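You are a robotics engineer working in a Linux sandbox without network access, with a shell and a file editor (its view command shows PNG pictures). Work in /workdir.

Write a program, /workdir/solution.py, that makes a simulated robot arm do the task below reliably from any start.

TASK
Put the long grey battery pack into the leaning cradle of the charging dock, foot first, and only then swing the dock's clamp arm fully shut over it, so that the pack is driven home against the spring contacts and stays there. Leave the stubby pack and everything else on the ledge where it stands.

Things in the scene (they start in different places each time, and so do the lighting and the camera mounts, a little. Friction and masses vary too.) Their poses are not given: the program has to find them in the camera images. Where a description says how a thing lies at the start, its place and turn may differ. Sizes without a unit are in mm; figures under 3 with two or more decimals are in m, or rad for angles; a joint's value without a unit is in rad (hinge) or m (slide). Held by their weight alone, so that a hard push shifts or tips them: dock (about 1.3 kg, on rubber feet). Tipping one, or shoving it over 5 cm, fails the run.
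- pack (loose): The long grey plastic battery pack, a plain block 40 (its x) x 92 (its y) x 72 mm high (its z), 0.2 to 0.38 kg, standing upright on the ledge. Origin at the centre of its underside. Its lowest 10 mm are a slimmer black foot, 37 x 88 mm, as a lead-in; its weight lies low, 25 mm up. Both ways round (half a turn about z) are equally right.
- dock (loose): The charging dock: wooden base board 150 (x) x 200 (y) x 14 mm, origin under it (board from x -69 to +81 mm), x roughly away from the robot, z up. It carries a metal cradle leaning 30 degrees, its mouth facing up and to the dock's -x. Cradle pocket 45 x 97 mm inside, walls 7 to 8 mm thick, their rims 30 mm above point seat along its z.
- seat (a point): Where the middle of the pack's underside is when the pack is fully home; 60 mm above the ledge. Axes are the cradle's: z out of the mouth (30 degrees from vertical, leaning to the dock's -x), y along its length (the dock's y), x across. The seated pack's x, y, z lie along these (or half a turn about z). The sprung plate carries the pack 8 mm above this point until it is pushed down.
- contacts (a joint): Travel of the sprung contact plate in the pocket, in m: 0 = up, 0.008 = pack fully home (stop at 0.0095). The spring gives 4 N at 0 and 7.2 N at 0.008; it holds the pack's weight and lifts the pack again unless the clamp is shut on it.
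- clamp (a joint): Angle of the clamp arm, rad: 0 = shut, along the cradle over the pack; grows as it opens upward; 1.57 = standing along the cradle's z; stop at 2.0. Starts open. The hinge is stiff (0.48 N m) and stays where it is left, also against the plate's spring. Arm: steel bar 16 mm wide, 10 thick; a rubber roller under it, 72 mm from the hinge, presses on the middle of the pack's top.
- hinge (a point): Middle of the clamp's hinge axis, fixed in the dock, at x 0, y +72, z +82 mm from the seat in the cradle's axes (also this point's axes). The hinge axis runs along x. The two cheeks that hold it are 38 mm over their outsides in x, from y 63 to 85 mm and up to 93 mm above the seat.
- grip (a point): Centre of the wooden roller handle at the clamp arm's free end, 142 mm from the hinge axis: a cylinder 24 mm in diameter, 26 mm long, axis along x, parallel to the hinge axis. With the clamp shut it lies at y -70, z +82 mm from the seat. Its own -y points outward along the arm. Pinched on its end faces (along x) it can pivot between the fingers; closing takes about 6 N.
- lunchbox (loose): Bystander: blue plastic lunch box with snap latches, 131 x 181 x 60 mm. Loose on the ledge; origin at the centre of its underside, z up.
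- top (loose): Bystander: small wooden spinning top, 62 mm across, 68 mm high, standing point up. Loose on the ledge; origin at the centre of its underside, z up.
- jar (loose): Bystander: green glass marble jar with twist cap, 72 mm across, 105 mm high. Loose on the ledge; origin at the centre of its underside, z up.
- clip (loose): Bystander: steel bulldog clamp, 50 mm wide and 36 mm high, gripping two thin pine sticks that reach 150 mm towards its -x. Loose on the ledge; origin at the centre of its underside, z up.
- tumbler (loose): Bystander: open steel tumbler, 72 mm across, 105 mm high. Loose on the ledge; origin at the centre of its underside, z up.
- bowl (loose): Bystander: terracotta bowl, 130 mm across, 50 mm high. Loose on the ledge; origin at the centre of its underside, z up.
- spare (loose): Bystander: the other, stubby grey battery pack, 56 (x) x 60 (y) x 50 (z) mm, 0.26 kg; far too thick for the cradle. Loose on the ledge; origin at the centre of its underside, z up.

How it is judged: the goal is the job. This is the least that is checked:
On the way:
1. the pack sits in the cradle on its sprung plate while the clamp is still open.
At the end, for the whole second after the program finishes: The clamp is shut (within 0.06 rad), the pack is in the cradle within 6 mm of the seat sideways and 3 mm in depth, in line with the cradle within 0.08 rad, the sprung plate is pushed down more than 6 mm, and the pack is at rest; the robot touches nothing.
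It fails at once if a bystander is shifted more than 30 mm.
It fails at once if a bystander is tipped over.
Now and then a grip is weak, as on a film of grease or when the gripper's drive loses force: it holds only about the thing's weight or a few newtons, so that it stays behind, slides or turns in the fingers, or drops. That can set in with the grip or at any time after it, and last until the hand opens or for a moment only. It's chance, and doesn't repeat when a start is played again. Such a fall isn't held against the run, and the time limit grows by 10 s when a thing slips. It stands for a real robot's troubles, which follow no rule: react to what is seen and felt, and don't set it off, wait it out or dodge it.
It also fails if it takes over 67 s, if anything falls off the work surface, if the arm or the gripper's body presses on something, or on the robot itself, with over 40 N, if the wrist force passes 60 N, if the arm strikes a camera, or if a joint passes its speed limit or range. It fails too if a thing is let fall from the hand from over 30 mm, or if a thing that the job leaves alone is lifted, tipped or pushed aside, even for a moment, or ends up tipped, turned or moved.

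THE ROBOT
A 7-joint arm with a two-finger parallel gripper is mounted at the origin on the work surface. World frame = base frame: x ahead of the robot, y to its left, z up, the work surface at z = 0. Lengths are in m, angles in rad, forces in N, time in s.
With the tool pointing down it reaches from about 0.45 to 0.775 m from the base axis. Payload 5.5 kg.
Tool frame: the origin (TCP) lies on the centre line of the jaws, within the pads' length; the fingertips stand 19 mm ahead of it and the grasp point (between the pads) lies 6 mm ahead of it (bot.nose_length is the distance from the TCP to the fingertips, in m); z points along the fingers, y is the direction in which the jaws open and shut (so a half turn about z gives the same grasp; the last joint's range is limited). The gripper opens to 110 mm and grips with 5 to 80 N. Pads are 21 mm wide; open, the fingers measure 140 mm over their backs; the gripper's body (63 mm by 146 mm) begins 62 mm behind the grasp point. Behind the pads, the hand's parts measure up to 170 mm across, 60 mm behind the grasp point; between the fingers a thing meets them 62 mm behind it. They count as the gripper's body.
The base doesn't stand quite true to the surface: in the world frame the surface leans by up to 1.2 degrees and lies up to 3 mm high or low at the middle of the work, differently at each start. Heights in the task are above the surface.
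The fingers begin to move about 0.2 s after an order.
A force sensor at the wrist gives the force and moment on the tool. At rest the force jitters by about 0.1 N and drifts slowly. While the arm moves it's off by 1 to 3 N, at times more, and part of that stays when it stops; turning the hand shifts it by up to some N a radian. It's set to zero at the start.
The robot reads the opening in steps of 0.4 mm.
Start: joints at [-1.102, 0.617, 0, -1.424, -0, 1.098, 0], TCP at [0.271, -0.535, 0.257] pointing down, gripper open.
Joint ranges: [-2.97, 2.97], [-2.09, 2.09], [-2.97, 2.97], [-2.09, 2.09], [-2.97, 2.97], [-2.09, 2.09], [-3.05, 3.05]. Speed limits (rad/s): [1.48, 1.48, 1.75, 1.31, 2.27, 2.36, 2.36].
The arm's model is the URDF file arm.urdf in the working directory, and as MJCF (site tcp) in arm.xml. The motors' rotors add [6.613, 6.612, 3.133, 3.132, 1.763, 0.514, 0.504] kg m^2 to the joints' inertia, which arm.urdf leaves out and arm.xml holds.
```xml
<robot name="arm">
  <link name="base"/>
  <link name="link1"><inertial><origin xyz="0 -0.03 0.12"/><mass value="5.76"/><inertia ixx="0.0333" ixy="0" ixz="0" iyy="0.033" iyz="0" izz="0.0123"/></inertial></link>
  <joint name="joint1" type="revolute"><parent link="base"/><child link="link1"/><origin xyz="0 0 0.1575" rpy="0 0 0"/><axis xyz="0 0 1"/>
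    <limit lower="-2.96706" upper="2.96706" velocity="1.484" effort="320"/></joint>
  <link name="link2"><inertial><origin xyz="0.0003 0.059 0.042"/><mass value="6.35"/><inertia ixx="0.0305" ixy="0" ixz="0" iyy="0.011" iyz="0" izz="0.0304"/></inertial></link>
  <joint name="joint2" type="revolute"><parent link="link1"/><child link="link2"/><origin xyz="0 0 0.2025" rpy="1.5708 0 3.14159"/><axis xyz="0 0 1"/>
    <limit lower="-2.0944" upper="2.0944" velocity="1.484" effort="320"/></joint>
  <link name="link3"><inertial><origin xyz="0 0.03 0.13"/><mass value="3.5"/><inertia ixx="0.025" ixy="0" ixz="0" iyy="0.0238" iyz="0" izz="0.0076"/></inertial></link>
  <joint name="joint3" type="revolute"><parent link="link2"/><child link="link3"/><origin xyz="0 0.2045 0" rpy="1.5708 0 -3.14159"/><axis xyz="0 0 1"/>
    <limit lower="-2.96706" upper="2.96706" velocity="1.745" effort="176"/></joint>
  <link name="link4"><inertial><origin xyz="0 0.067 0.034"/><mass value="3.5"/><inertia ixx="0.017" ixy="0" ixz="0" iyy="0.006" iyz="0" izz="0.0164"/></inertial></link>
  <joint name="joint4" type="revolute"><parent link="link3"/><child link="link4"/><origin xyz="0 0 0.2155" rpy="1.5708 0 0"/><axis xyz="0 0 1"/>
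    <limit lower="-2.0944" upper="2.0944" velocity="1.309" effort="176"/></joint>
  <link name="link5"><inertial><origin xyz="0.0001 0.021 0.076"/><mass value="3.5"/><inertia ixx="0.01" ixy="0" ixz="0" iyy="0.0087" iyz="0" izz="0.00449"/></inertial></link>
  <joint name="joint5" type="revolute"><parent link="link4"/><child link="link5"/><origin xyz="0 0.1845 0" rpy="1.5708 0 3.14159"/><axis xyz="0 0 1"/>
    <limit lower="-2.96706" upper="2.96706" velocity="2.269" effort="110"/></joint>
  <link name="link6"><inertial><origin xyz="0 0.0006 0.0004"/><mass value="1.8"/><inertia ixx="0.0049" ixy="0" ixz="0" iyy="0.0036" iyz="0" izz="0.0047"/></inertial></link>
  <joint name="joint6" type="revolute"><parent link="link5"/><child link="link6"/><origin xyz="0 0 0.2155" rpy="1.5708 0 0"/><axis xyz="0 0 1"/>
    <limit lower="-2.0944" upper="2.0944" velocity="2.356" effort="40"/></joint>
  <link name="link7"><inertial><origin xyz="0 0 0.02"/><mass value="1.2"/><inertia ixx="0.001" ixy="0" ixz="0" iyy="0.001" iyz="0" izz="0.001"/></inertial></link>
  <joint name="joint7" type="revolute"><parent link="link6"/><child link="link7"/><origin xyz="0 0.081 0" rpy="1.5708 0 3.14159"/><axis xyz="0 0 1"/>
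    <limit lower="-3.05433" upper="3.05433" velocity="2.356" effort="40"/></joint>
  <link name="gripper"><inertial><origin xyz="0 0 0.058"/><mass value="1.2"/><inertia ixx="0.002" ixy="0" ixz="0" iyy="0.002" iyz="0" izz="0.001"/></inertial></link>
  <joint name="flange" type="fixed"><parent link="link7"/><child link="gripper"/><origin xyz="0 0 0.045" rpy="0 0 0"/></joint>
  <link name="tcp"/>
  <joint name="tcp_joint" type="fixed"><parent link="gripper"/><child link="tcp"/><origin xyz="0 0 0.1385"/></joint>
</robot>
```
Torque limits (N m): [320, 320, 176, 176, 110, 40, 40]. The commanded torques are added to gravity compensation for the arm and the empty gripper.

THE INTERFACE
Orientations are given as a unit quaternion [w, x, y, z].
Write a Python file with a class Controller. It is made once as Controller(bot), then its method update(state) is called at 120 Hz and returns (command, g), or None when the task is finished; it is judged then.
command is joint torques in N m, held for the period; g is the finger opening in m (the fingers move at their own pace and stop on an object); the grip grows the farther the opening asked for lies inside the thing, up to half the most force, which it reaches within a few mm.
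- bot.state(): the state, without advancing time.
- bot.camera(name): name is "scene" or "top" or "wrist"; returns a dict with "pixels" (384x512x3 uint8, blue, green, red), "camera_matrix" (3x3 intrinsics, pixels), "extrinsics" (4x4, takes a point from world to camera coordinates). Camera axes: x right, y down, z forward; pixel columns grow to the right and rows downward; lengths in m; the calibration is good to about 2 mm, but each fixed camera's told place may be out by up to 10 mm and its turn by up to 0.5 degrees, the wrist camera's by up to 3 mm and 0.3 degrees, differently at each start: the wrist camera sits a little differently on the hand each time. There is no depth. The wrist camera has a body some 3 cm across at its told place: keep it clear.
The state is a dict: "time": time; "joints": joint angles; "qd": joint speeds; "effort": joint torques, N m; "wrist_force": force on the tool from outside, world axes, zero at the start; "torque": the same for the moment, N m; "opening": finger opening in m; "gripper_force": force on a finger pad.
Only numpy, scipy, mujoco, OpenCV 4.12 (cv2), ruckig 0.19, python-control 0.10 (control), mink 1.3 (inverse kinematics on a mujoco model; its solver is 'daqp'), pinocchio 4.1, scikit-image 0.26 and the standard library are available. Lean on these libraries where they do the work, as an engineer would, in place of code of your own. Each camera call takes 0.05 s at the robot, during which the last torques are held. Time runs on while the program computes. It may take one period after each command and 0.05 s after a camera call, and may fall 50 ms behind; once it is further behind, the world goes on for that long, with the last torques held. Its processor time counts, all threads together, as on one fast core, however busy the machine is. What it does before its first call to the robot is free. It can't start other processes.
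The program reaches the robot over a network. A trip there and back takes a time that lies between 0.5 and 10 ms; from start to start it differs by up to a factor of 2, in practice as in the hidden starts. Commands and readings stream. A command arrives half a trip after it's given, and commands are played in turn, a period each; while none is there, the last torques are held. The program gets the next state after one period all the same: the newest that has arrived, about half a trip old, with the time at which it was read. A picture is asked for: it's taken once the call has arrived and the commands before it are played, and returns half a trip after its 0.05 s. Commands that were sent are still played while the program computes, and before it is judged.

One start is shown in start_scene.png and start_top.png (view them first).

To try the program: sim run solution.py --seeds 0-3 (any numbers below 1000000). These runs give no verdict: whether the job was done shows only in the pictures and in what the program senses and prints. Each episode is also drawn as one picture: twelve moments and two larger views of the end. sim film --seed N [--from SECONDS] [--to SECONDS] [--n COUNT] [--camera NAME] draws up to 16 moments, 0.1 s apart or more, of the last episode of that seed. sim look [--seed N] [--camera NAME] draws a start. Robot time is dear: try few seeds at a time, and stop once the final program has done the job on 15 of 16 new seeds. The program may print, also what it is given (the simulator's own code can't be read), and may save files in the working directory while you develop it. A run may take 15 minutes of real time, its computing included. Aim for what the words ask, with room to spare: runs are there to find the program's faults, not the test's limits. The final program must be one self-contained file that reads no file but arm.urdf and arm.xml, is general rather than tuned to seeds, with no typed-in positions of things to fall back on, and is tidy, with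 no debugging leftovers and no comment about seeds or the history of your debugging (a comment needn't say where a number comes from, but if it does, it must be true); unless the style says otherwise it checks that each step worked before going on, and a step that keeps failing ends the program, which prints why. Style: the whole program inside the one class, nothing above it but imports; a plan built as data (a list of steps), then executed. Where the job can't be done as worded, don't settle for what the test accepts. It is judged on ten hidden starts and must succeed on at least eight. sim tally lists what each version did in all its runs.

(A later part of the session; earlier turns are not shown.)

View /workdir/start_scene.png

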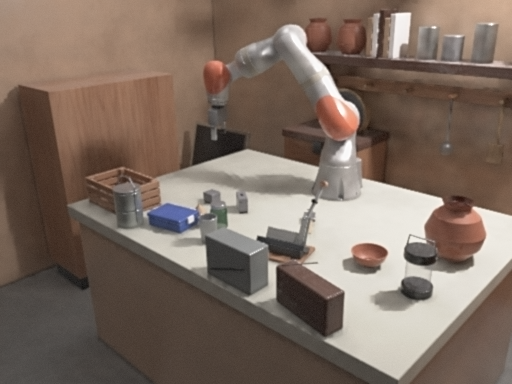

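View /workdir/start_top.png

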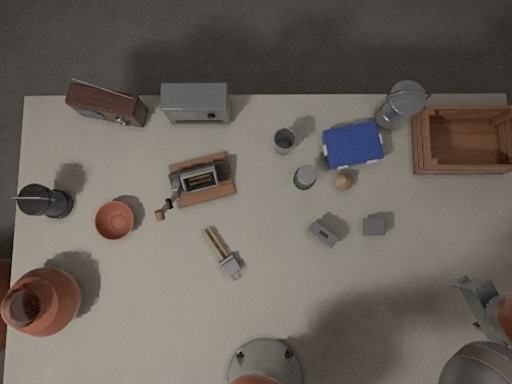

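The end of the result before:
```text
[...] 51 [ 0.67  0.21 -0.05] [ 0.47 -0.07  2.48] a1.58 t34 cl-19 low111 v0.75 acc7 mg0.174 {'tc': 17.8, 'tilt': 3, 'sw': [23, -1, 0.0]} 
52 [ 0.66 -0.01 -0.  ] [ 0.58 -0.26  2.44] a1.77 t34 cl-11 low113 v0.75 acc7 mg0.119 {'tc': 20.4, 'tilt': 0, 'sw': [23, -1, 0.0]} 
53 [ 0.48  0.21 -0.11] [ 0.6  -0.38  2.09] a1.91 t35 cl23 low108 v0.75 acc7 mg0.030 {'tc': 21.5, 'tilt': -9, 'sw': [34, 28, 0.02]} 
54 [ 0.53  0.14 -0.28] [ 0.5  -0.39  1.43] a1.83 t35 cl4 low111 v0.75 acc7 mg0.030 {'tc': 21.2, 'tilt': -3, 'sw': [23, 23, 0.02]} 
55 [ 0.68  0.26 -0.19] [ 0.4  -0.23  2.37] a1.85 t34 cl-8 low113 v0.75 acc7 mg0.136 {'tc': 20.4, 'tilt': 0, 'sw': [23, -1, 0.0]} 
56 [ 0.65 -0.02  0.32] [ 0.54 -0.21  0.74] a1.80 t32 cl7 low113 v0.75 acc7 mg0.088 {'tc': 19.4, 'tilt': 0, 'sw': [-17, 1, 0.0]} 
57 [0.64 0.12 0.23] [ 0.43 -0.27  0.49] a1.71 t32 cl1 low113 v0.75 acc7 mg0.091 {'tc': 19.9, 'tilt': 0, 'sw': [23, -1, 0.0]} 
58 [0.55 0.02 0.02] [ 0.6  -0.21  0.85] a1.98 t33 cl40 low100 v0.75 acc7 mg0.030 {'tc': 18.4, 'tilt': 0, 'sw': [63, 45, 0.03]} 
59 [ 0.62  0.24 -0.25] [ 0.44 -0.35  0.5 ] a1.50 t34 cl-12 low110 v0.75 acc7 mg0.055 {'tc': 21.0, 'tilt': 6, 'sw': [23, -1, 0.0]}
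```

```bash
cd /workdir; python - <<'E'
s=open('solution.py').read()
def rep(a,b):
    global s
    assert s.count(a)==1,a
    s=s.replace(a,b)
rep('''        yield from self._travel(np.linspace(self.q, joints, 5), 0.7, 25)
''','''        """Moves in joint space, in an arch as high as it takes to clear the clamp."""
        yield from self._brace()
        ends = [self.q, joints]
        needed = min(0.03, *(self._clamp_clearance(self._tool(end)) - 0.003 for end in ends))
        for lifts in sorted(itertools.product((0, 0.07, 0.15, 0.25, 0.35), repeat=2), key=sum):
            try:
                raised = [self._joints_for(self._raised(self._tool(end), lift), end)
                          for end, lift in zip(ends, lifts)]
            except RuntimeError:
                continue
            corners = np.array([self.q, raised[0], raised[0], raised[1], raised[1], joints])
            knots = BPoly(corners[:, None], [0, 1])(np.linspace(0, 1, 25))
            if not any(lifts):
                knots = np.linspace(self.q, joints, 25)
            if all(self._clamp_clearance(self._tool(knot)) > needed for knot in knots):
                return (yield from self._travel(knots, 0.7, 25))
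        raise RuntimeError("no way past the clamp")
''')
rep("import CubicSpline","import BPoly, CubicSpline")
rep('''and the gripper's body, camera and wrist."""''','''and the hand: body, camera, wrist and fingers."""''')
rep('''0, 0.08)]
''','''0, 0.08),
                  ((0, 0, -0.02), (0.012, 0.075, 0.039), 0)]
''')
rep('''        choices = [(grasp, self._joints_for(self._raised(grasp, 0.085))) for grasp in grasps]
        return min(choices, key=lambda choice: abs(choice[1] - goal).max())
''','''        choices = []
        for grasp in grasps:
            with contextlib.suppress(RuntimeError):
                above = self._joints_for(self._raised(grasp, 0.085))
                self._joints_for(grasp, above)
                choices.append((abs(above - goal).max() + 2 * (abs(above[6]) > 2.9), grasp, above))
        self._require(choices, "the pack is out of reach")
        return min(choices, key=lambda choice: choice[0])[1:]
''')
rep("import itertools","import contextlib\nimport itertools")
open('solution.py','w').write(s)
s=open('dev/dry.py').read()
rep("mg=9;","mg=np.ones(7)*9;"); rep("mg=min(mg,(c.model.jnt_range[:,1]-abs(c.q)).min())","mg=np.minimum(mg,c.model.jnt_range[:,1]-abs(c.q))"); rep("mg{mg:.3f}","mg{(mg[[3,5,6]]*1e3).astype(int)}")
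open('dev/dry.py','w').write(s)
E
OMP_NUM_THREADS=1 python dev/dry.py 48 | cut -c1-200
```

```text
0 [0.63 0.21 0.03] [ 0.6  -0.1   0.01] a1.93 t34 cl-12 low113 v0.75 acc163 mg[119 267 207] {'tc': 23.7, 'tilt': 0, 'sw': [23, -1, 0.0]} 
1 [ 0.6   0.28 -0.23] [ 0.61 -0.3   1.33] a1.91 t36 cl-12 low113 v0.75 acc8 mg[177 250  29] {'tc': 26.1, 'tilt': 0, 'sw': [23, -1, 0.0]} 
2 [ 0.53 -0.01 -0.15] [ 0.52 -0.2   0.47] a1.72 t33 cl-12 low87 v0.75 acc11 mg[ 43 456  29] {'tc': 24.3, 'tilt': 32, 'sw': [63, 45, 0.03]} 
3 [0.5  0.05 0.2 ] [ 0.5  -0.38  1.36] a1.74 t35 cl-12 low93 v0.75 acc9 mg[ 46 404 654] {'tc': 26.1, 'tilt': 26, 'sw': [-80, -32, 0.03]} 
4 [0.58 0.23 0.32] [ 0.44 -0.04  2.92] a1.59 t35 cl-19 low111 v0.75 acc23 mg[ 61 519 149] {'tc': 18.8, 'tilt': 3, 'sw': [34, 4, 0.0]} 
5 [0.67 0.24 0.01] [ 0.41 -0.4   1.2 ] a1.70 t36 cl-12 low113 v0.75 acc21 mg[278 348 289] {'tc': 26.5, 'tilt': 0, 'sw': [23, -1, 0.0]} 
6 [0.64 0.08 0.12] [ 0.37 -0.4   2.67] a1.50 t34 cl-23 low110 v0.75 acc24 mg[ 73 519 309] {'tc': 18.8, 'tilt': 6, 'sw': [23, -1, 0.0]} 
7 [0.63 0.27 0.18] [ 0.4  -0.3   2.74] a1.50 t35 cl-24 low110 v0.75 acc24 mg[197 356 284] {'tc': 18.9, 'tilt': 6, 'sw': [23, -1, 0.0]} 
8 [ 0.56  0.3  -0.12] [ 0.56 -0.08  1.23] a1.72 t35 cl-12 low113 v0.75 acc8 mg[ 62 204  29] {'tc': 25.4, 'tilt': 0, 'sw': [23, -1, 0.0]} 
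9 [0.69 0.06 0.07] [ 0.56 -0.14  2.88] a1.93 t35 cl-12 low113 v0.75 acc18 mg[209 401 354] {'tc': 25.5, 'tilt': 0, 'sw': [23, -1, 0.0]} 
10 [0.71 0.04 0.22] [ 0.37 -0.22  0.43] a1.84 t33 cl-12 low113 v0.75 acc75 mg[ 65 508 497] {'tc': 23.8, 'tilt': 0, 'sw': [23, -1, 0.0]} 
11 [0.51 0.13 0.07] [ 0.34 -0.36  2.92] a1.54 t34 cl-25 low81 v0.75 acc7 mg[ 64 579  29] {'tc': 19.8, 'tilt': 37, 'sw': [52, 46, 0.03]} 
12 [ 0.54  0.28 -0.21] [ 0.38 -0.28  0.72] a1.84 t35 cl-12 low113 v0.75 acc9 mg[ 48 229  29] {'tc': 25.6, 'tilt': 0, 'sw': [23, -1, 0.0]} 
13 [0.69 0.25 0.21] [ 0.41 -0.39  2.97] a1.81 t35 cl-12 low113 v0.76 acc23 mg[358 324 395] {'tc': 25.8, 'tilt': 0, 'sw': [23, -1, 0.0]} 
14 [0.68 0.09 0.13] [ 0.58 -0.17  1.72] a1.88 t36 cl-12 low113 v0.75 acc18 mg[182 442 349] {'tc': 26.7, 'tilt': 0, 'sw': [23, -1, 0.0]} 
15 [ 0.65  0.08 -0.03] [ 0.61 -0.12  2.65] a1.78 t35 cl-12 low113 v0.75 acc22 mg[131 389 249] {'tc': 25.5, 'tilt': 0, 'sw': [23, -1, 0.0]} 
16 [ 0.62  0.11 -0.27] [ 0.43 -0.18  0.07] a1.94 t34 cl-12 low113 v0.75 acc10 mg[ 48 264 106] {'tc': 23.7, 'tilt': 0, 'sw': [23, -1, 0.0]} 
17 [0.68 0.02 0.04] [ 0.44 -0.34  1.21] a1.71 t36 cl-12 low113 v0.75 acc18 mg[175 448 210] {'tc': 26.9, 'tilt': 0, 'sw': [23, -1, 0.0]} 
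18 [ 0.63  0.16 -0.02] [ 0.37 -0.3   2.31] a1.95 t35 cl-12 low113 v0.75 acc27 mg[106 314 206] {'tc': 25.2, 'tilt': 0, 'sw': [23, -1, 0.0]} 
19 [ 0.58  0.28 -0.15] [ 0.35 -0.3   2.26] a1.89 t35 cl-12 low113 v0.75 acc21 mg[ 90 258  42] {'tc': 25.4, 'tilt': 0, 'sw': [23, -1, 0.0]} 
20 [ 0.55  0.12 -0.25] [ 0.48 -0.26  0.23] a1.55 t63 cl-12 low111 v0.75 acc7 mg[ 44 705 333] {'tc': 20.6, 'tilt': 3} 20.1 s: 'check seating' failed: no way past the clamp; next: 'measure pack'
21 [0.58 0.01 0.3 ] [ 0.53 -0.34  2.11] a2.00 t37 cl-12 low113 v0.75 acc29 mg[ 43 702 717] {'tc': 27.2, 'tilt': 0, 'sw': [-52, 3, 0.01]} 
22 [ 0.57  0.04 -0.27] [ 0.52 -0.24  3.1 ] a1.93 t34 cl-12 low111 v0.75 acc22 mg[ 42 460  29] {'tc': 24.8, 'tilt': -3, 'sw': [40, 22, 0.02]} 
23 [0.53 0.04 0.14] [ 0.47 -0.26  1.1 ] a1.53 t34 cl-12 low105 v0.75 acc27 mg[ 41 514 653] {'tc': 25.0, 'tilt': 11, 'sw': [-74, -26, 0.02]} 
24 [0.56 0.1  0.05] [ 0.48 -0.2   1.79] a1.94 t36 cl-12 low110 v0.75 acc19 mg[ 43 560  29] {'tc': 26.6, 'tilt': -3, 'sw': [46, 34, 0.02]} 
25 [ 0.52 -0.03 -0.19] [ 0.44 -0.42  0.61] a2.00 t34 cl-12 low100 v0.75 acc9 mg[ 46 323  29] {'tc': 24.4, 'tilt': -14, 'sw': [69, 45, 0.04]} 
26 [0.63 0.03 0.04] [ 0.38 -0.22  1.07] a1.98 t34 cl-12 low113 v0.75 acc97 mg[ 59 541 153] {'tc': 24.4, 'tilt': 0, 'sw': [34, -2, 0.0]} 
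27 [ 0.69  0.27 -0.13] [ 0.43 -0.13  0.84] a1.89 t34 cl-12 low113 v0.75 acc9 mg[116 394 260] {'tc': 24.4, 'tilt': 0, 'sw': [23, -1, 0.0]} 
28 [0.68 0.26 0.18] [ 0.34 -0.4   1.03] a1.94 t37 cl-12 low113 v0.75 acc18 mg[341 371 244] {'tc': 27.1, 'tilt': 0, 'sw': [23, -1, 0.0]} 
29 [0.49 0.14 0.01] [ 0.41 -0.37  0.07] a1.70 t33 cl-12 low99 v0.75 acc9 mg[ 43 568  29] {'tc': 24.0, 'tilt': -6, 'sw': [52, 46, 0.03]} 
30 [ 0.54  0.11 -0.27] [ 0.5  -0.11  2.73] a1.66 t34 cl-12 low113 v0.75 acc92 mg[ 44 363  29] {'tc': 24.7, 'tilt': 0, 'sw': [40, 22, 0.02]} 
31 [ 0.65  0.04 -0.05] [ 0.36 -0.31  0.95] a1.51 t34 cl-12 low110 v0.75 acc7 mg[106 440 266] {'tc': 24.5, 'tilt': 6, 'sw': [23, -1, 0.0]} 
32 [ 0.52  0.16 -0.08] [ 0.42 -0.15  3.05] a1.98 t35 cl-12 low110 v0.75 acc22 mg[ 44 480  29] {'tc': 25.2, 'tilt': -6, 'sw': [46, 28, 0.02]} 
33 [0.59 0.16 0.27] [ 0.4  -0.19  1.13] a1.88 t34 cl-12 low113 v0.75 acc11 mg[ 47 585  21] {'tc': 24.5, 'tilt': 0, 'sw': [57, 15, 0.01]} 
34 [ 0.48  0.26 -0.17] [ 0.52 -0.23  2.48] a1.94 t35 cl-12 low113 v0.75 acc26 mg[ 43 351  29] {'tc': 24.9, 'tilt': 0, 'sw': [23, 17, 0.01]} 
35 [0.56 0.12 0.29] [ 0.6  -0.38  0.  ] a1.73 t33 cl-12 low106 v0.75 acc12 mg[ 41 539  29] {'tc': 24.6, 'tilt': 3, 'sw': [69, 39, 0.02]} 
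36 [0.52 0.1  0.26] [ 0.45 -0.15  1.61] a1.77 t35 cl-12 low108 v0.75 acc37 mg[ 41 556 662] {'tc': 25.4, 'tilt': 9, 'sw': [-74, -26, 0.03]} 
37 [ 0.65  0.19 -0.28] [ 0.53 -0.3   1.41] a1.99 t36 cl-12 low113 v0.75 acc20 mg[181 285 133] {'tc': 25.9, 'tilt': 0, 'sw': [23, -1, 0.0]} 
38 [ 0.68  0.13 -0.04] [ 0.47 -0.37  0.23] a1.87 t34 cl-12 low113 v0.75 acc8 mg[224 305 286] {'tc': 24.2, 'tilt': 0, 'sw': [23, -1, 0.0]} 
39 [ 0.6   0.15 -0.24] [ 0.42 -0.19  2.49] a1.58 t34 cl-19 low111 v0.75 acc24 mg[ 52 265  52] {'tc': 17.6, 'tilt': 3, 'sw': [23, -1, 0.0]} 
40 [0.59 0.08 0.07] [ 0.54 -0.38  0.34] a1.82 t33 cl-12 low113 v0.75 acc10 mg[ 45 553  29] {'tc': 24.1, 'tilt': 0, 'sw': [46, 22, 0.01]} 
41 [ 0.71  0.22 -0.25] [ 0.57 -0.09  1.1 ] a1.76 t34 cl-12 low113 v0.89 acc125 mg[386 356 241] {'tc': 24.6, 'tilt': 0, 'sw': [23, -1, 0.0]} 
42 [0.67 0.11 0.24] [ 0.53 -0.38  3.07] a1.88 t35 cl-12 low113 v0.75 acc18 mg[135 511 358] {'tc': 25.6, 'tilt': 0, 'sw': [23, -1, 0.0]} 
43 [ 0.64 -0.02 -0.32] [ 0.57 -0.19  0.71] a1.88 t34 cl-12 low113 v0.75 acc9 mg[ 52 345 166] {'tc': 23.9, 'tilt': 0, 'sw': [23, -1, 0.0]} 
44 [ 0.51  0.06 -0.06] [ 0.61 -0.36  2.69] a1.58 t34 cl-24 low78 v0.75 acc10 mg[ 53 388  29] {'tc': 18.8, 'tilt': 40, 'sw': [69, 45, 0.03]} 
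45 [0.62 0.14 0.17] [ 0.57 -0.22  2.45] a1.90 t35 cl-12 low113 v0.75 acc19 mg[ 62 507 186] {'tc': 25.8, 'tilt': 0, 'sw': [29, -1, 0.0]} 
46 [0.63 0.23 0.01] [ 0.55 -0.08  1.57] a1.90 t35 cl-12 low113 v0.75 acc9 mg[147 295 213] {'tc': 25.0, 'tilt': 0, 'sw': [23, -1, 0.0]} 
47 [0.61 0.24 0.07] [ 0.46 -0.3   2.24] a1.95 t35 cl-12 low113 v0.75 acc28 mg[115 268 203] {'tc': 25.4, 'tilt': 0, 'sw': [23, -1, 0.0]}
```

```bash
cd /workdir; python - <<'E'
s=open('solution.py').read()
def rep(a,b):
    global s
    assert s.count(a)==1,a
    s=s.replace(a,b)
a=s.index("    def _choose_grasp"); b=s.index("    def _plan_swing")
s=s[:a]+'''    def _choose_grasp(self):
        """The most upright grasp that can be reached and inserted.

        Returns the pack's pose taken the way round it will go in, the tool's pose
        and the joints above that.
        """
        options = []
        for tilt in np.linspace(-0.7, 0.5, 25):
            hand = self._hand_pose(np.eye(4), (0, 0, self.GRASP_HEIGHT), tilt)
            home, slack = self._pocket_pose(np.linalg.inv(hand), self.PLATE_HEIGHT)
            entry, _ = self._pocket_pose(np.linalg.inv(hand), self.ENTRY_HEIGHT)
            packs = [self.poses["pack"] @ self._pose(turn=(0, 0, turn)) for turn in (0, np.pi)]
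            packs = [pack for pack in packs if self._in_reach(self._raised(pack @ hand, 0.05))]
            if packs and min(self._clamp_clearance(home), self._clamp_clearance(entry)) > 0.012:
                cost = tilt ** 2 + 3 * slack ** 2 + 20 * max(slack - 0.19, 0)
                options.append((cost, hand, entry, packs))
        self._require(options, "no grasp suits both the pack and the cradle")
        _, hand, entry, packs = min(options, key=lambda option: option[0])
        goal = self._joints_for(entry)
        choices = []
        for pack in packs:
            with contextlib.suppress(RuntimeError):
                above = self._joints_for(self._raised(pack @ hand, 0.085))
                self._joints_for(pack @ hand, above)
                cost = abs(above - goal).max() + 2 * (abs(above[6]) > 2.9)
                choices.append((cost, pack, pack @ hand, above))
        self._require(choices, "the pack is out of reach")
        return min(choices, key=lambda choice: choice[0])[1:]

'''+s[b:]
rep('''        self.pick_place = self.poses["pack"]
        self.pack_guesses = [self.pick_place]
        yield from self._brace()
        grasp, above = self._choose_grasp()
''','''        self.pack_guesses = [self.poses["pack"]]
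        yield from self._brace()
        self.pick_place, grasp, above = self._choose_grasp()
        self.poses["pack"] = self.pick_place
''')
rep('''        spans = np.maximum(np.linalg.norm(np.diff(knots, axis=0) / self.SPEED_LIMITS, 6, axis=1) / 0.75,
                           np.linalg.norm(np.diff(points, axis=0), axis=1) / speed) + 1e-4
''','''        turning = np.linalg.norm(np.diff(knots, axis=0) / (0.75 * self.SPEED_LIMITS), 6, axis=1)
        moving = np.linalg.norm(np.diff(points, axis=0), axis=1) / speed
        bending = np.sqrt(abs(np.diff(knots, 2, axis=0)).max() / 6)
        spans = (turning ** 4 + moving ** 4 + bending ** 4) ** 0.25 + 1e-4
''')
open('solution.py','w').write(s)
s=open('dev/dry.py').read()
rep("g,a=super()._choose_grasp()","p,g,a=super()._choose_grasp()"); rep("@s.poses['pack'])[0,2]))); return g,a","@p)[0,2]))); return p,g,a")
rep("if not c.pin and n>100:","if not c.pin and n>100 and not ('sw' in c.info and c.mv):")
rep("    def _plan_swing","    def _travel(s,k,sp,*a): s.mv=sp<.5; return super()._travel(k,sp,*a)\n    def _plan_swing")
open('dev/dry.py','w').write(s)
s=open('dev/tail.py').read()
rep("g,a=super()._choose_grasp(); H=np.linalg.inv(g)@s.poses['pack']","p,g,a=super()._choose_grasp(); H=np.linalg.inv(g)@p"); rep("return g,a","return p,g,a")
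open('dev/tail.py','w').write(s)
E
OMP_NUM_THREADS=1 python dev/dry.py 200 > dry.txt; head -8 dry.txt; python - <<'E'
import re,numpy as np
for l in open('/workdir/dry.txt'):
    t,cl,low,acc=[int(re.search(' '+k+r'(-?\d+)',l)[1]) for k in('t','cl','low','acc')]; mg=list(map(int,re.search(r'mg\[(.*?)\]',l)[1].split()))
    if t>37 or cl<9 or low<85 or acc>12 or min(mg)<32 or 'fail' in l: print(l,end='')
E
```

```text
0 [0.63 0.21 0.03] [ 0.6  -0.1   0.01] a1.93 t34 cl33 low113 v0.75 acc7 mg[119 267 207] {'tc': 20.4, 'tilt': 0, 'sw': [23, -1, 0.0]} 
1 [ 0.6   0.28 -0.23] [ 0.61 -0.3   1.33] a1.91 t37 cl33 low113 v0.75 acc7 mg[177 250  29] {'tc': 26.0, 'tilt': 0, 'sw': [23, -1, 0.0]} 
2 [ 0.53 -0.01 -0.15] [ 0.52 -0.2   0.47] a1.72 t34 cl29 low87 v0.75 acc7 mg[ 43 456  29] {'tc': 24.4, 'tilt': 32, 'sw': [63, 45, 0.03]} 
3 [0.5  0.05 0.2 ] [ 0.5  -0.38  1.36] a1.74 t36 cl25 low93 v0.75 acc7 mg[ 46 404 654] {'tc': 25.3, 'tilt': 26, 'sw': [-80, -32, 0.03]} 
4 [0.58 0.23 0.32] [ 0.44 -0.04  2.92] a1.59 t33 cl15 low111 v0.75 acc7 mg[ 61 519 149] {'tc': 18.4, 'tilt': 3, 'sw': [34, 4, 0.0]} 
5 [0.67 0.24 0.01] [ 0.41 -0.4   1.2 ] a1.70 t35 cl22 low113 v0.75 acc7 mg[278 348 289] {'tc': 19.4, 'tilt': 0, 'sw': [23, -1, 0.0]} 
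6 [0.64 0.08 0.12] [ 0.37 -0.4   2.67] a1.50 t34 cl12 low110 v0.75 acc7 mg[ 73 519 309] {'tc': 18.5, 'tilt': 6, 'sw': [23, -1, 0.0]} 
7 [0.63 0.27 0.18] [ 0.4  -0.3   2.74] a1.50 t64 cl-12 low110 v0.75 acc7 mg[274 754 651] {'tc': 20.9, 'tilt': 6} 20.4 s: 'check seating' failed: no way past the clamp; next: 'measure pack'
1 [ 0.6   0.28 -0.23] [ 0.61 -0.3   1.33] a1.91 t37 cl33 low113 v0.75 acc7 mg[177 250  29] {'tc': 26.0, 'tilt': 0, 'sw': [23, -1, 0.0]} 
2 [ 0.53 -0.01 -0.15] [ 0.52 -0.2   0.47] a1.72 t34 cl29 low87 v0.75 acc7 mg[ 43 456  29] {'tc': 24.4, 'tilt': 32, 'sw': [63, 45, 0.03]} 
7 [0.63 0.27 0.18] [ 0.4  -0.3   2.74] a1.50 t64 cl-12 low110 v0.75 acc7 mg[274 754 651] {'tc': 20.9, 'tilt': 6} 20.4 s: 'check seating' failed: no way past the clamp; next: 'measure pack'
8 [ 0.56  0.3  -0.12] [ 0.56 -0.08  1.23] a1.72 t36 cl24 low113 v0.75 acc7 mg[ 62 204  29] {'tc': 19.9, 'tilt': 0, 'sw': [23, -1, 0.0]} 
11 [0.51 0.13 0.07] [ 0.34 -0.36  2.92] a1.54 t34 cl30 low81 v0.75 acc7 mg[ 41 579  29] {'tc': 24.4, 'tilt': 37, 'sw': [52, 46, 0.03]} 
12 [ 0.54  0.28 -0.21] [ 0.38 -0.28  0.72] a1.84 t36 cl31 low113 v0.75 acc7 mg[ 48 229  29] {'tc': 22.4, 'tilt': 0, 'sw': [23, -1, 0.0]} 
20 [ 0.55  0.12 -0.25] [ 0.48 -0.26  0.23] a1.55 t63 cl-12 low111 v0.74 acc7 mg[ 44 705 333] {'tc': 20.8, 'tilt': 3} 20.2 s: 'check seating' failed: no way past the clamp; next: 'measure pack'
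22 [ 0.57  0.04 -0.27] [ 0.52 -0.24  3.1 ] a1.93 t34 cl31 low111 v0.75 acc7 mg[ 42 460  29] {'tc': 23.2, 'tilt': -3, 'sw': [40, 22, 0.02]} 
24 [0.56 0.1  0.05] [ 0.48 -0.2   1.79] a1.94 t33 cl29 low110 v0.75 acc7 mg[ 41 560  29] {'tc': 23.0, 'tilt': -3, 'sw': [46, 34, 0.03]} 
25 [ 0.52 -0.03 -0.19] [ 0.44 -0.42  0.61] a2.00 t34 cl24 low100 v0.75 acc7 mg[ 46 323  29] {'tc': 19.4, 'tilt': -14, 'sw': [69, 45, 0.04]} 
29 [0.49 0.14 0.01] [ 0.41 -0.37  0.07] a1.70 t33 cl19 low99 v0.75 acc7 mg[ 43 568  29] {'tc': 19.2, 'tilt': -6, 'sw': [52, 46, 0.03]} 
30 [ 0.54  0.11 -0.27] [ 0.5  -0.11  2.73] a1.66 t33 cl18 low113 v0.74 acc7 mg[ 44 363  29] {'tc': 18.1, 'tilt': 0, 'sw': [40, 22, 0.02]} 
32 [ 0.52  0.16 -0.08] [ 0.42 -0.15  3.05] a1.98 t33 cl28 low110 v0.75 acc7 mg[ 41 479  29] {'tc': 22.6, 'tilt': -6, 'sw': [46, 28, 0.03]} 
33 [0.59 0.16 0.27] [ 0.4  -0.19  1.13] a1.88 t35 cl30 low113 v0.75 acc7 mg[ 47 585  27] {'tc': 24.8, 'tilt': 0, 'sw': [57, 15, 0.01]} 
34 [ 0.48  0.26 -0.17] [ 0.52 -0.23  2.48] a1.94 t35 cl33 low113 v0.73 acc7 mg[ 43 351  29] {'tc': 24.2, 'tilt': 0, 'sw': [23, 17, 0.01]} 
35 [0.56 0.12 0.29] [ 0.6  -0.38  0.  ] a1.73 t34 cl28 low106 v0.75 acc7 mg[ 41 539  29] {'tc': 24.9, 'tilt': 3, 'sw': [69, 39, 0.02]} 
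39 [ 0.6   0.15 -0.24] [ 0.42 -0.19  2.49] a1.58 t62 cl-12 low111 v0.74 acc7 mg[139 661 405] {'tc': 20.4, 'tilt': 3} 19.8 s: 'check seating' failed: no way past the clamp; next: 'measure pack'
40 [0.59 0.08 0.07] [ 0.54 -0.38  0.34] a1.82 t34 cl30 low113 v0.75 acc7 mg[ 45 553  29] {'tc': 23.8, 'tilt': 0, 'sw': [46, 22, 0.01]} 
44 [ 0.51  0.06 -0.06] [ 0.61 -0.36  2.69] a1.58 t35 cl28 low78 v0.75 acc7 mg[ 35 388  29] {'tc': 25.3, 'tilt': 40, 'sw': [69, 45, 0.03]} 
48 [0.57 0.17 0.01] [ 0.53 -0.17  2.71] a1.79 t34 cl33 low113 v0.75 acc7 mg[ 46 444  30] {'tc': 23.4, 'tilt': 0, 'sw': [29, 17, 0.01]} 
49 [ 0.57  0.17 -0.07] [ 0.51 -0.16  0.04] a1.89 t34 cl33 low113 v0.75 acc7 mg[ 47 410  28] {'tc': 23.6, 'tilt': 0, 'sw': [23, 17, 0.01]} 
50 [0.67 0.25 0.03] [ 0.61 -0.33  2.03] a1.53 t64 cl-12 low110 v0.74 acc7 mg[373 688 627] {'tc': 20.9, 'tilt': 6} 20.2 s: 'check seating' failed: no way past the clamp; next: 'measure pack'
51 [ 0.67  0.21 -0.05] [ 0.47 -0.07  2.48] a1.58 t61 cl-12 low111 v0.74 acc7 mg[174 682 597] {'tc': 20.1, 'tilt': 3} 19.5 s: 'check seating' failed: no way past the clamp; next: 'measure pack'
53 [ 0.48  0.21 -0.11] [ 0.6  -0.38  2.09] a1.91 t35 cl24 low108 v0.74 acc7 mg[ 41 445  29] {'tc': 19.9, 'tilt': -9, 'sw': [34, 28, 0.02]} 
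54 [ 0.53  0.14 -0.28] [ 0.5  -0.39  1.43] a1.83 t35 cl31 low111 v0.75 acc7 mg[ 42 394  29] {'tc': 19.5, 'tilt': -3, 'sw': [23, 23, 0.02]} 
58 [0.55 0.02 0.02] [ 0.6  -0.21  0.85] a1.98 t34 cl29 low100 v0.75 acc7 mg[ 45 491  29] {'tc': 23.9, 'tilt': 0, 'sw': [63, 45, 0.03]} 
59 [ 0.62  0.24 -0.25] [ 0.44 -0.35  0.5 ] a1.50 t68 cl-12 low110 v0.75 acc7 mg[302 477 313] {'tc': 21.9, 'tilt': 6} 21.4 s: 'check seating' failed: no way past the clamp; next: 'measure pack'
65 [ 0.55 -0.02 -0.23] [ 0.33 -0.3   0.08] a1.97 t38 cl30 low108 v0.75 acc7 mg[ 41 393  29] {'tc': 22.3, 'tilt': -9, 'sw': [57, 33, 0.03]} 
66 [ 0.7   0.2  -0.28] [ 0.51 -0.24  2.67] a1.55 t63 cl-12 low110 v0.74 acc6 mg[463 417 521] {'tc': 20.8, 'tilt': 6} 20.1 s: 'check seating' failed: no way past the clamp; next: 'measure pack'
67 [0.58 0.01 0.01] [ 0.42 -0.19  1.35] a1.65 t34 cl15 low111 v0.75 acc7 mg[ 43 609  29] {'tc': 19.4, 'tilt': 0, 'sw': [57, 33, 0.02]} 
68 [0.6  0.25 0.11] [ 0.51 -0.04  2.18] a1.57 t61 cl-12 low111 v0.75 acc7 mg[178 796 559] {'tc': 20.4, 'tilt': 3} 19.9 s: 'check seating' failed: no way past the clamp; next: 'measure pack'
70 [ 0.57  0.21 -0.12] [ 0.61 -0.13  1.44] a1.60 t67 cl-12 low111 v0.75 acc7 mg[106 679 399] {'tc': 21.9, 'tilt': 3} 21.3 s: 'check seating' failed: no way past the clamp; next: 'measure pack'
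71 [0.54 0.14 0.17] [ 0.51 -0.34  0.14] a1.76 t34 cl24 low105 v0.75 acc7 mg[ 41 593  29] {'tc': 19.1, 'tilt': -3, 'sw': [52, 40, 0.03]} 
75 [0.58 0.19 0.22] [ 0.62 -0.34  1.1 ] a1.71 t35 cl23 low113 v0.75 acc7 mg[ 45 528  28] {'tc': 20.0, 'tilt': 0, 'sw': [40, 16, 0.01]} 
85 [ 0.49  0.13 -0.02] [ 0.47 -0.08  2.49] a1.62 t32 cl12 low99 v0.75 acc7 mg[ 42 566  29] {'tc': 18.4, 'tilt': -6, 'sw': [52, 46, 0.03]} 
88 [0.53 0.2  0.12] [ 0.53 -0.16  0.38] a1.59 t34 cl17 low111 v0.75 acc7 mg[ 42 510  29] {'tc': 18.8, 'tilt': 3, 'sw': [40, 28, 0.02]} 
94 [0.54 0.23 0.15] [ 0.34 -0.29  0.82] a1.78 t36 cl32 low113 v0.75 acc7 mg[ 46 414  29] {'tc': 24.9, 'tilt': 0, 'sw': [34, 22, 0.02]} 
95 [ 0.61  0.27 -0.18] [ 0.44 -0.26  1.5 ] a1.58 t66 cl-12 low111 v0.75 acc7 mg[261 502 283] {'tc': 21.6, 'tilt': 3} 21.0 s: 'check seating' failed: no way past the clamp; next: 'measure pack'
96 [0.66 0.21 0.03] [ 0.47 -0.21  2.15] a1.55 t62 cl-12 low110 v0.75 acc7 mg[274 744 617] {'tc': 20.4, 'tilt': 6} 19.8 s: 'check seating' failed: no way past the clamp; next: 'measure pack'
97 [0.64 0.11 0.01] [ 0.61 -0.35  2.35] a1.52 t62 cl-12 low110 v0.75 acc7 mg[174 658 645] {'tc': 20.6, 'tilt': 6} 20.1 s: 'check seating' failed: no way past the clamp; next: 'measure pack'
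102 [0.52 0.16 0.21] [ 0.42 -0.15  1.46] a1.95 t34 cl30 low99 v0.75 acc7 mg[ 42 503  29] {'tc': 24.1, 'tilt': -6, 'sw': [57, 45, 0.03]} 
103 [0.55 0.19 0.13] [ 0.46 -0.23  2.32] a1.72 t34 cl24 low113 v0.75 acc7 mg[ 42 453  29] {'tc': 18.7, 'tilt': 0, 'sw': [52, 21, 0.02]} 
106 [ 0.6  0.2 -0.3] [ 0.41 -0.26  0.29] a1.54 t65 cl-12 low110 v0.75 acc7 mg[207 531 282] {'tc': 21.4, 'tilt': 6} 20.8 s: 'check seating' failed: no way past the clamp; next: 'measure pack'
111 [ 0.67  0.29 -0.17] [ 0.39 -0.29  2.25] a1.54 t66 cl-12 low110 v0.74 acc6 mg[192 387 493] {'tc': 21.6, 'tilt': 6} 21.0 s: 'check seating' failed: no way past the clamp; next: 'measure pack'
112 [0.51 0.25 0.2 ] [ 0.34 -0.39  1.56] a1.91 t35 cl31 low110 v0.75 acc7 mg[ 41 503  29] {'tc': 24.8, 'tilt': -6, 'sw': [40, 28, 0.02]} 
113 [ 0.6   0.03 -0.3 ] [ 0.54 -0.23  1.93] a1.64 t33 cl13 low113 v0.75 acc7 mg[ 49 399  29] {'tc': 18.4, 'tilt': 0, 'sw': [29, 11, 0.01]} 
116 [0.52 0.26 0.3 ] [ 0.61 -0.22  1.88] a1.65 t34 cl14 low113 v0.75 acc7 mg[ 42 529  29] {'tc': 19.4, 'tilt': 0, 'sw': [40, 28, 0.02]} 
119 [ 0.62 -0.02  0.04] [ 0.61 -0.37  2.77] a1.60 t34 cl16 low111 v0.75 acc7 mg[ 45 615  28] {'tc': 18.7, 'tilt': 3, 'sw': [63, 9, 0.01]} 
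126 [ 0.48  0.28 -0.29] [ 0.61 -0.37  0.32] a1.91 t37 cl31 low113 v0.74 acc7 mg[ 77 260  29] {'tc': 23.1, 'tilt': 0, 'sw': [23, 11, 0.01]} 
132 [0.51 0.24 0.16] [ 0.59 -0.09  1.92] a1.77 t34 cl22 low111 v0.75 acc7 mg[ 41 498  28] {'tc': 19.1, 'tilt': -3, 'sw': [40, 28, 0.02]} 
135 [0.61 0.06 0.26] [ 0.62 -0.33  0.58] a1.95 t35 cl28 low113 v0.75 acc7 mg[ 43 559  27] {'tc': 24.6, 'tilt': 0, 'sw': [69, 15, 0.01]} 
136 [ 0.71  0.04 -0.21] [ 0.56 -0.22  0.48] a1.57 t61 cl-12 low111 v0.75 acc7 mg[366 702 650] {'tc': 20.1, 'tilt': 3} 19.5 s: 'check seating' failed: no way past the clamp; next: 'measure pack'
142 [ 0.53  0.05 -0.1 ] [ 0.46 -0.2   2.54] a1.61 t32 cl18 low105 v0.75 acc7 mg[ 42 565  29] {'tc': 18.1, 'tilt': 0, 'sw': [52, 40, 0.03]} 
145 [ 0.55  0.22 -0.16] [ 0.59 -0.31  1.34] a1.64 t35 cl13 low113 v0.75 acc7 mg[ 59 308  29] {'tc': 19.9, 'tilt': 0, 'sw': [23, 11, 0.01]} 
146 [0.5  0.12 0.22] [ 0.43 -0.18  1.92] a1.67 t35 cl27 low93 v0.75 acc7 mg[ 45 437  29] {'tc': 25.2, 'tilt': 26, 'sw': [74, 50, 0.03]} 
149 [ 0.5   0.06 -0.18] [ 0.54 -0.24  0.62] a1.74 t33 cl17 low99 v0.75 acc7 mg[ 44 548  29] {'tc': 19.1, 'tilt': -9, 'sw': [52, 46, 0.04]} 
150 [0.48 0.28 0.19] [ 0.43 -0.15  2.3 ] a1.91 t35 cl31 low110 v0.75 acc7 mg[ 44 481  29] {'tc': 24.0, 'tilt': -6, 'sw': [40, 28, 0.02]} 
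151 [0.6  0.09 0.14] [ 0.53 -0.24  1.5 ] a1.50 t34 cl12 low110 v0.75 acc7 mg[ 44 580  27] {'tc': 18.9, 'tilt': 6, 'sw': [57, 15, 0.01]} 
152 [ 0.53  0.06 -0.3 ] [ 0.49 -0.21  2.48] a1.96 t33 cl29 low108 v0.75 acc7 mg[ 45 479  29] {'tc': 18.2, 'tilt': -9, 'sw': [34, 34, 0.03]} 
155 [ 0.55  0.24 -0.09] [ 0.52 -0.32  2.28] a1.61 t65 cl-12 low111 v0.74 acc7 mg[110 652 370] {'tc': 21.2, 'tilt': 3} 20.6 s: 'check seating' failed: no way past the clamp; next: 'measure pack'
156 [ 0.51 -0.03 -0.27] [ 0.35 -0.32  2.37] a1.97 t33 cl20 low99 v0.75 acc7 mg[ 42 424  29] {'tc': 18.4, 'tilt': -14, 'sw': [57, 45, 0.04]} 
157 [ 0.54  0.25 -0.07] [ 0.39 -0.29  2.84] a1.51 t66 cl-12 low110 v0.74 acc7 mg[ 70 655 365] {'tc': 21.2, 'tilt': 6} 20.8 s: 'check seating' failed: no way past the clamp; next: 'measure pack'
159 [ 0.72  0.27 -0.22] [ 0.43 -0.38  0.27] a1.58 t68 cl-12 low111 v0.75 acc7 mg[538 463 433] {'tc': 21.9, 'tilt': 3} 21.3 s: 'check seating' failed: no way past the clamp; next: 'measure pack'
162 [0.54 0.04 0.07] [ 0.5  -0.34  2.5 ] a1.59 t33 cl16 low94 v0.75 acc7 mg[ 48 528  29] {'tc': 18.5, 'tilt': 0, 'sw': [69, 51, 0.03]} 
164 [ 0.5   0.09 -0.09] [ 0.38 -0.35  3.03] a1.77 t33 cl20 low99 v0.75 acc7 mg[ 43 425  29] {'tc': 18.9, 'tilt': -9, 'sw': [57, 45, 0.04]} 
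166 [ 0.58  0.02 -0.11] [ 0.6  -0.29  3.02] a1.74 t34 cl26 low113 v0.75 acc7 mg[ 43 477  29] {'tc': 18.6, 'tilt': 0, 'sw': [40, 28, 0.02]} 
168 [ 0.5   0.13 -0.26] [ 0.45 -0.09  2.53] a1.52 t59 cl-12 low111 v0.74 acc7 mg[ 41 688 250] {'tc': 20.0, 'tilt': 3} 19.5 s: 'check seating' failed: no way past the clamp; next: 'measure pack'
170 [0.67 0.29 0.24] [ 0.61 -0.35  3.06] a1.51 t64 cl-12 low110 v0.75 acc7 mg[411 654 745] {'tc': 20.9, 'tilt': 6} 20.3 s: 'check seating' failed: no way past the clamp; next: 'measure pack'
171 [0.57 0.12 0.26] [ 0.5  -0.33  2.5 ] a1.77 t34 cl29 low111 v0.75 acc7 mg[ 42 563  29] {'tc': 24.1, 'tilt': 0, 'sw': [63, 33, 0.02]} 
172 [0.52 0.27 0.06] [ 0.42 -0.23  1.16] a1.71 t36 cl23 low113 v0.75 acc7 mg[ 61 375  29] {'tc': 20.1, 'tilt': 0, 'sw': [23, 17, 0.01]} 
173 [ 0.5   0.14 -0.15] [ 0.47 -0.29  1.99] a1.90 t34 cl15 low105 v0.75 acc7 mg[ 43 500  29] {'tc': 18.9, 'tilt': -11, 'sw': [46, 34, 0.03]} 
177 [0.6  0.07 0.06] [ 0.49 -0.1   0.53] a1.89 t34 cl30 low113 v0.75 acc7 mg[ 48 529  29] {'tc': 23.7, 'tilt': 0, 'sw': [57, 15, 0.01]} 
179 [ 0.56  0.26 -0.07] [ 0.61 -0.25  0.02] a1.80 t35 cl33 low113 v0.74 acc7 mg[ 52 260  29] {'tc': 21.3, 'tilt': 0, 'sw': [23, 5, 0.0]} 
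182 [ 0.52  0.08 -0.02] [ 0.42 -0.11  0.91] a1.79 t38 cl16 low99 v0.75 acc7 mg[ 43 487  29] {'tc': 22.9, 'tilt': -9, 'sw': [57, 45, 0.03]} 
184 [0.48 0.16 0.25] [ 0.54 -0.11  0.75] a1.70 t35 cl27 low84 v0.75 acc7 mg[ 39 383  29] {'tc': 25.1, 'tilt': 34, 'sw': [74, 50, 0.03]} 
185 [ 0.53  0.15 -0.09] [ 0.44 -0.29  0.57] a1.51 t64 cl-12 low110 v0.75 acc7 mg[ 42 776 382] {'tc': 21.1, 'tilt': 6} 20.6 s: 'check seating' failed: no way past the clamp; next: 'measure pack'
187 [0.54 0.09 0.  ] [ 0.42 -0.09  1.81] a1.84 t34 cl27 low105 v0.75 acc7 mg[ 45 575  29] {'tc': 18.8, 'tilt': -6, 'sw': [52, 40, 0.03]} 
188 [0.5  0.21 0.22] [ 0.51 -0.14  1.36] a1.84 t35 cl18 low105 v0.75 acc7 mg[ 42 572  29] {'tc': 19.9, 'tilt': -9, 'sw': [52, 40, 0.03]} 
189 [ 0.6   0.02 -0.03] [ 0.57 -0.37  0.09] a1.60 t34 cl16 low111 v0.75 acc7 mg[ 43 508  29] {'tc': 18.8, 'tilt': 3, 'sw': [52, 21, 0.01]} 
192 [ 0.54  0.18 -0.25] [ 0.41 -0.12  0.72] a1.78 t35 cl31 low113 v0.75 acc7 mg[ 52 336  29] {'tc': 21.2, 'tilt': 0, 'sw': [23, 17, 0.01]} 
193 [0.6  0.05 0.13] [ 0.37 -0.39  1.72] a1.74 t34 cl27 low113 v0.75 acc7 mg[ 47 611  29] {'tc': 18.6, 'tilt': 0, 'sw': [57, 21, 0.01]} 
195 [0.52 0.18 0.05] [ 0.52 -0.28  0.01] a1.98 t34 cl30 low110 v0.75 acc7 mg[ 42 509  29] {'tc': 23.2, 'tilt': -6, 'sw': [40, 34, 0.03]}
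```

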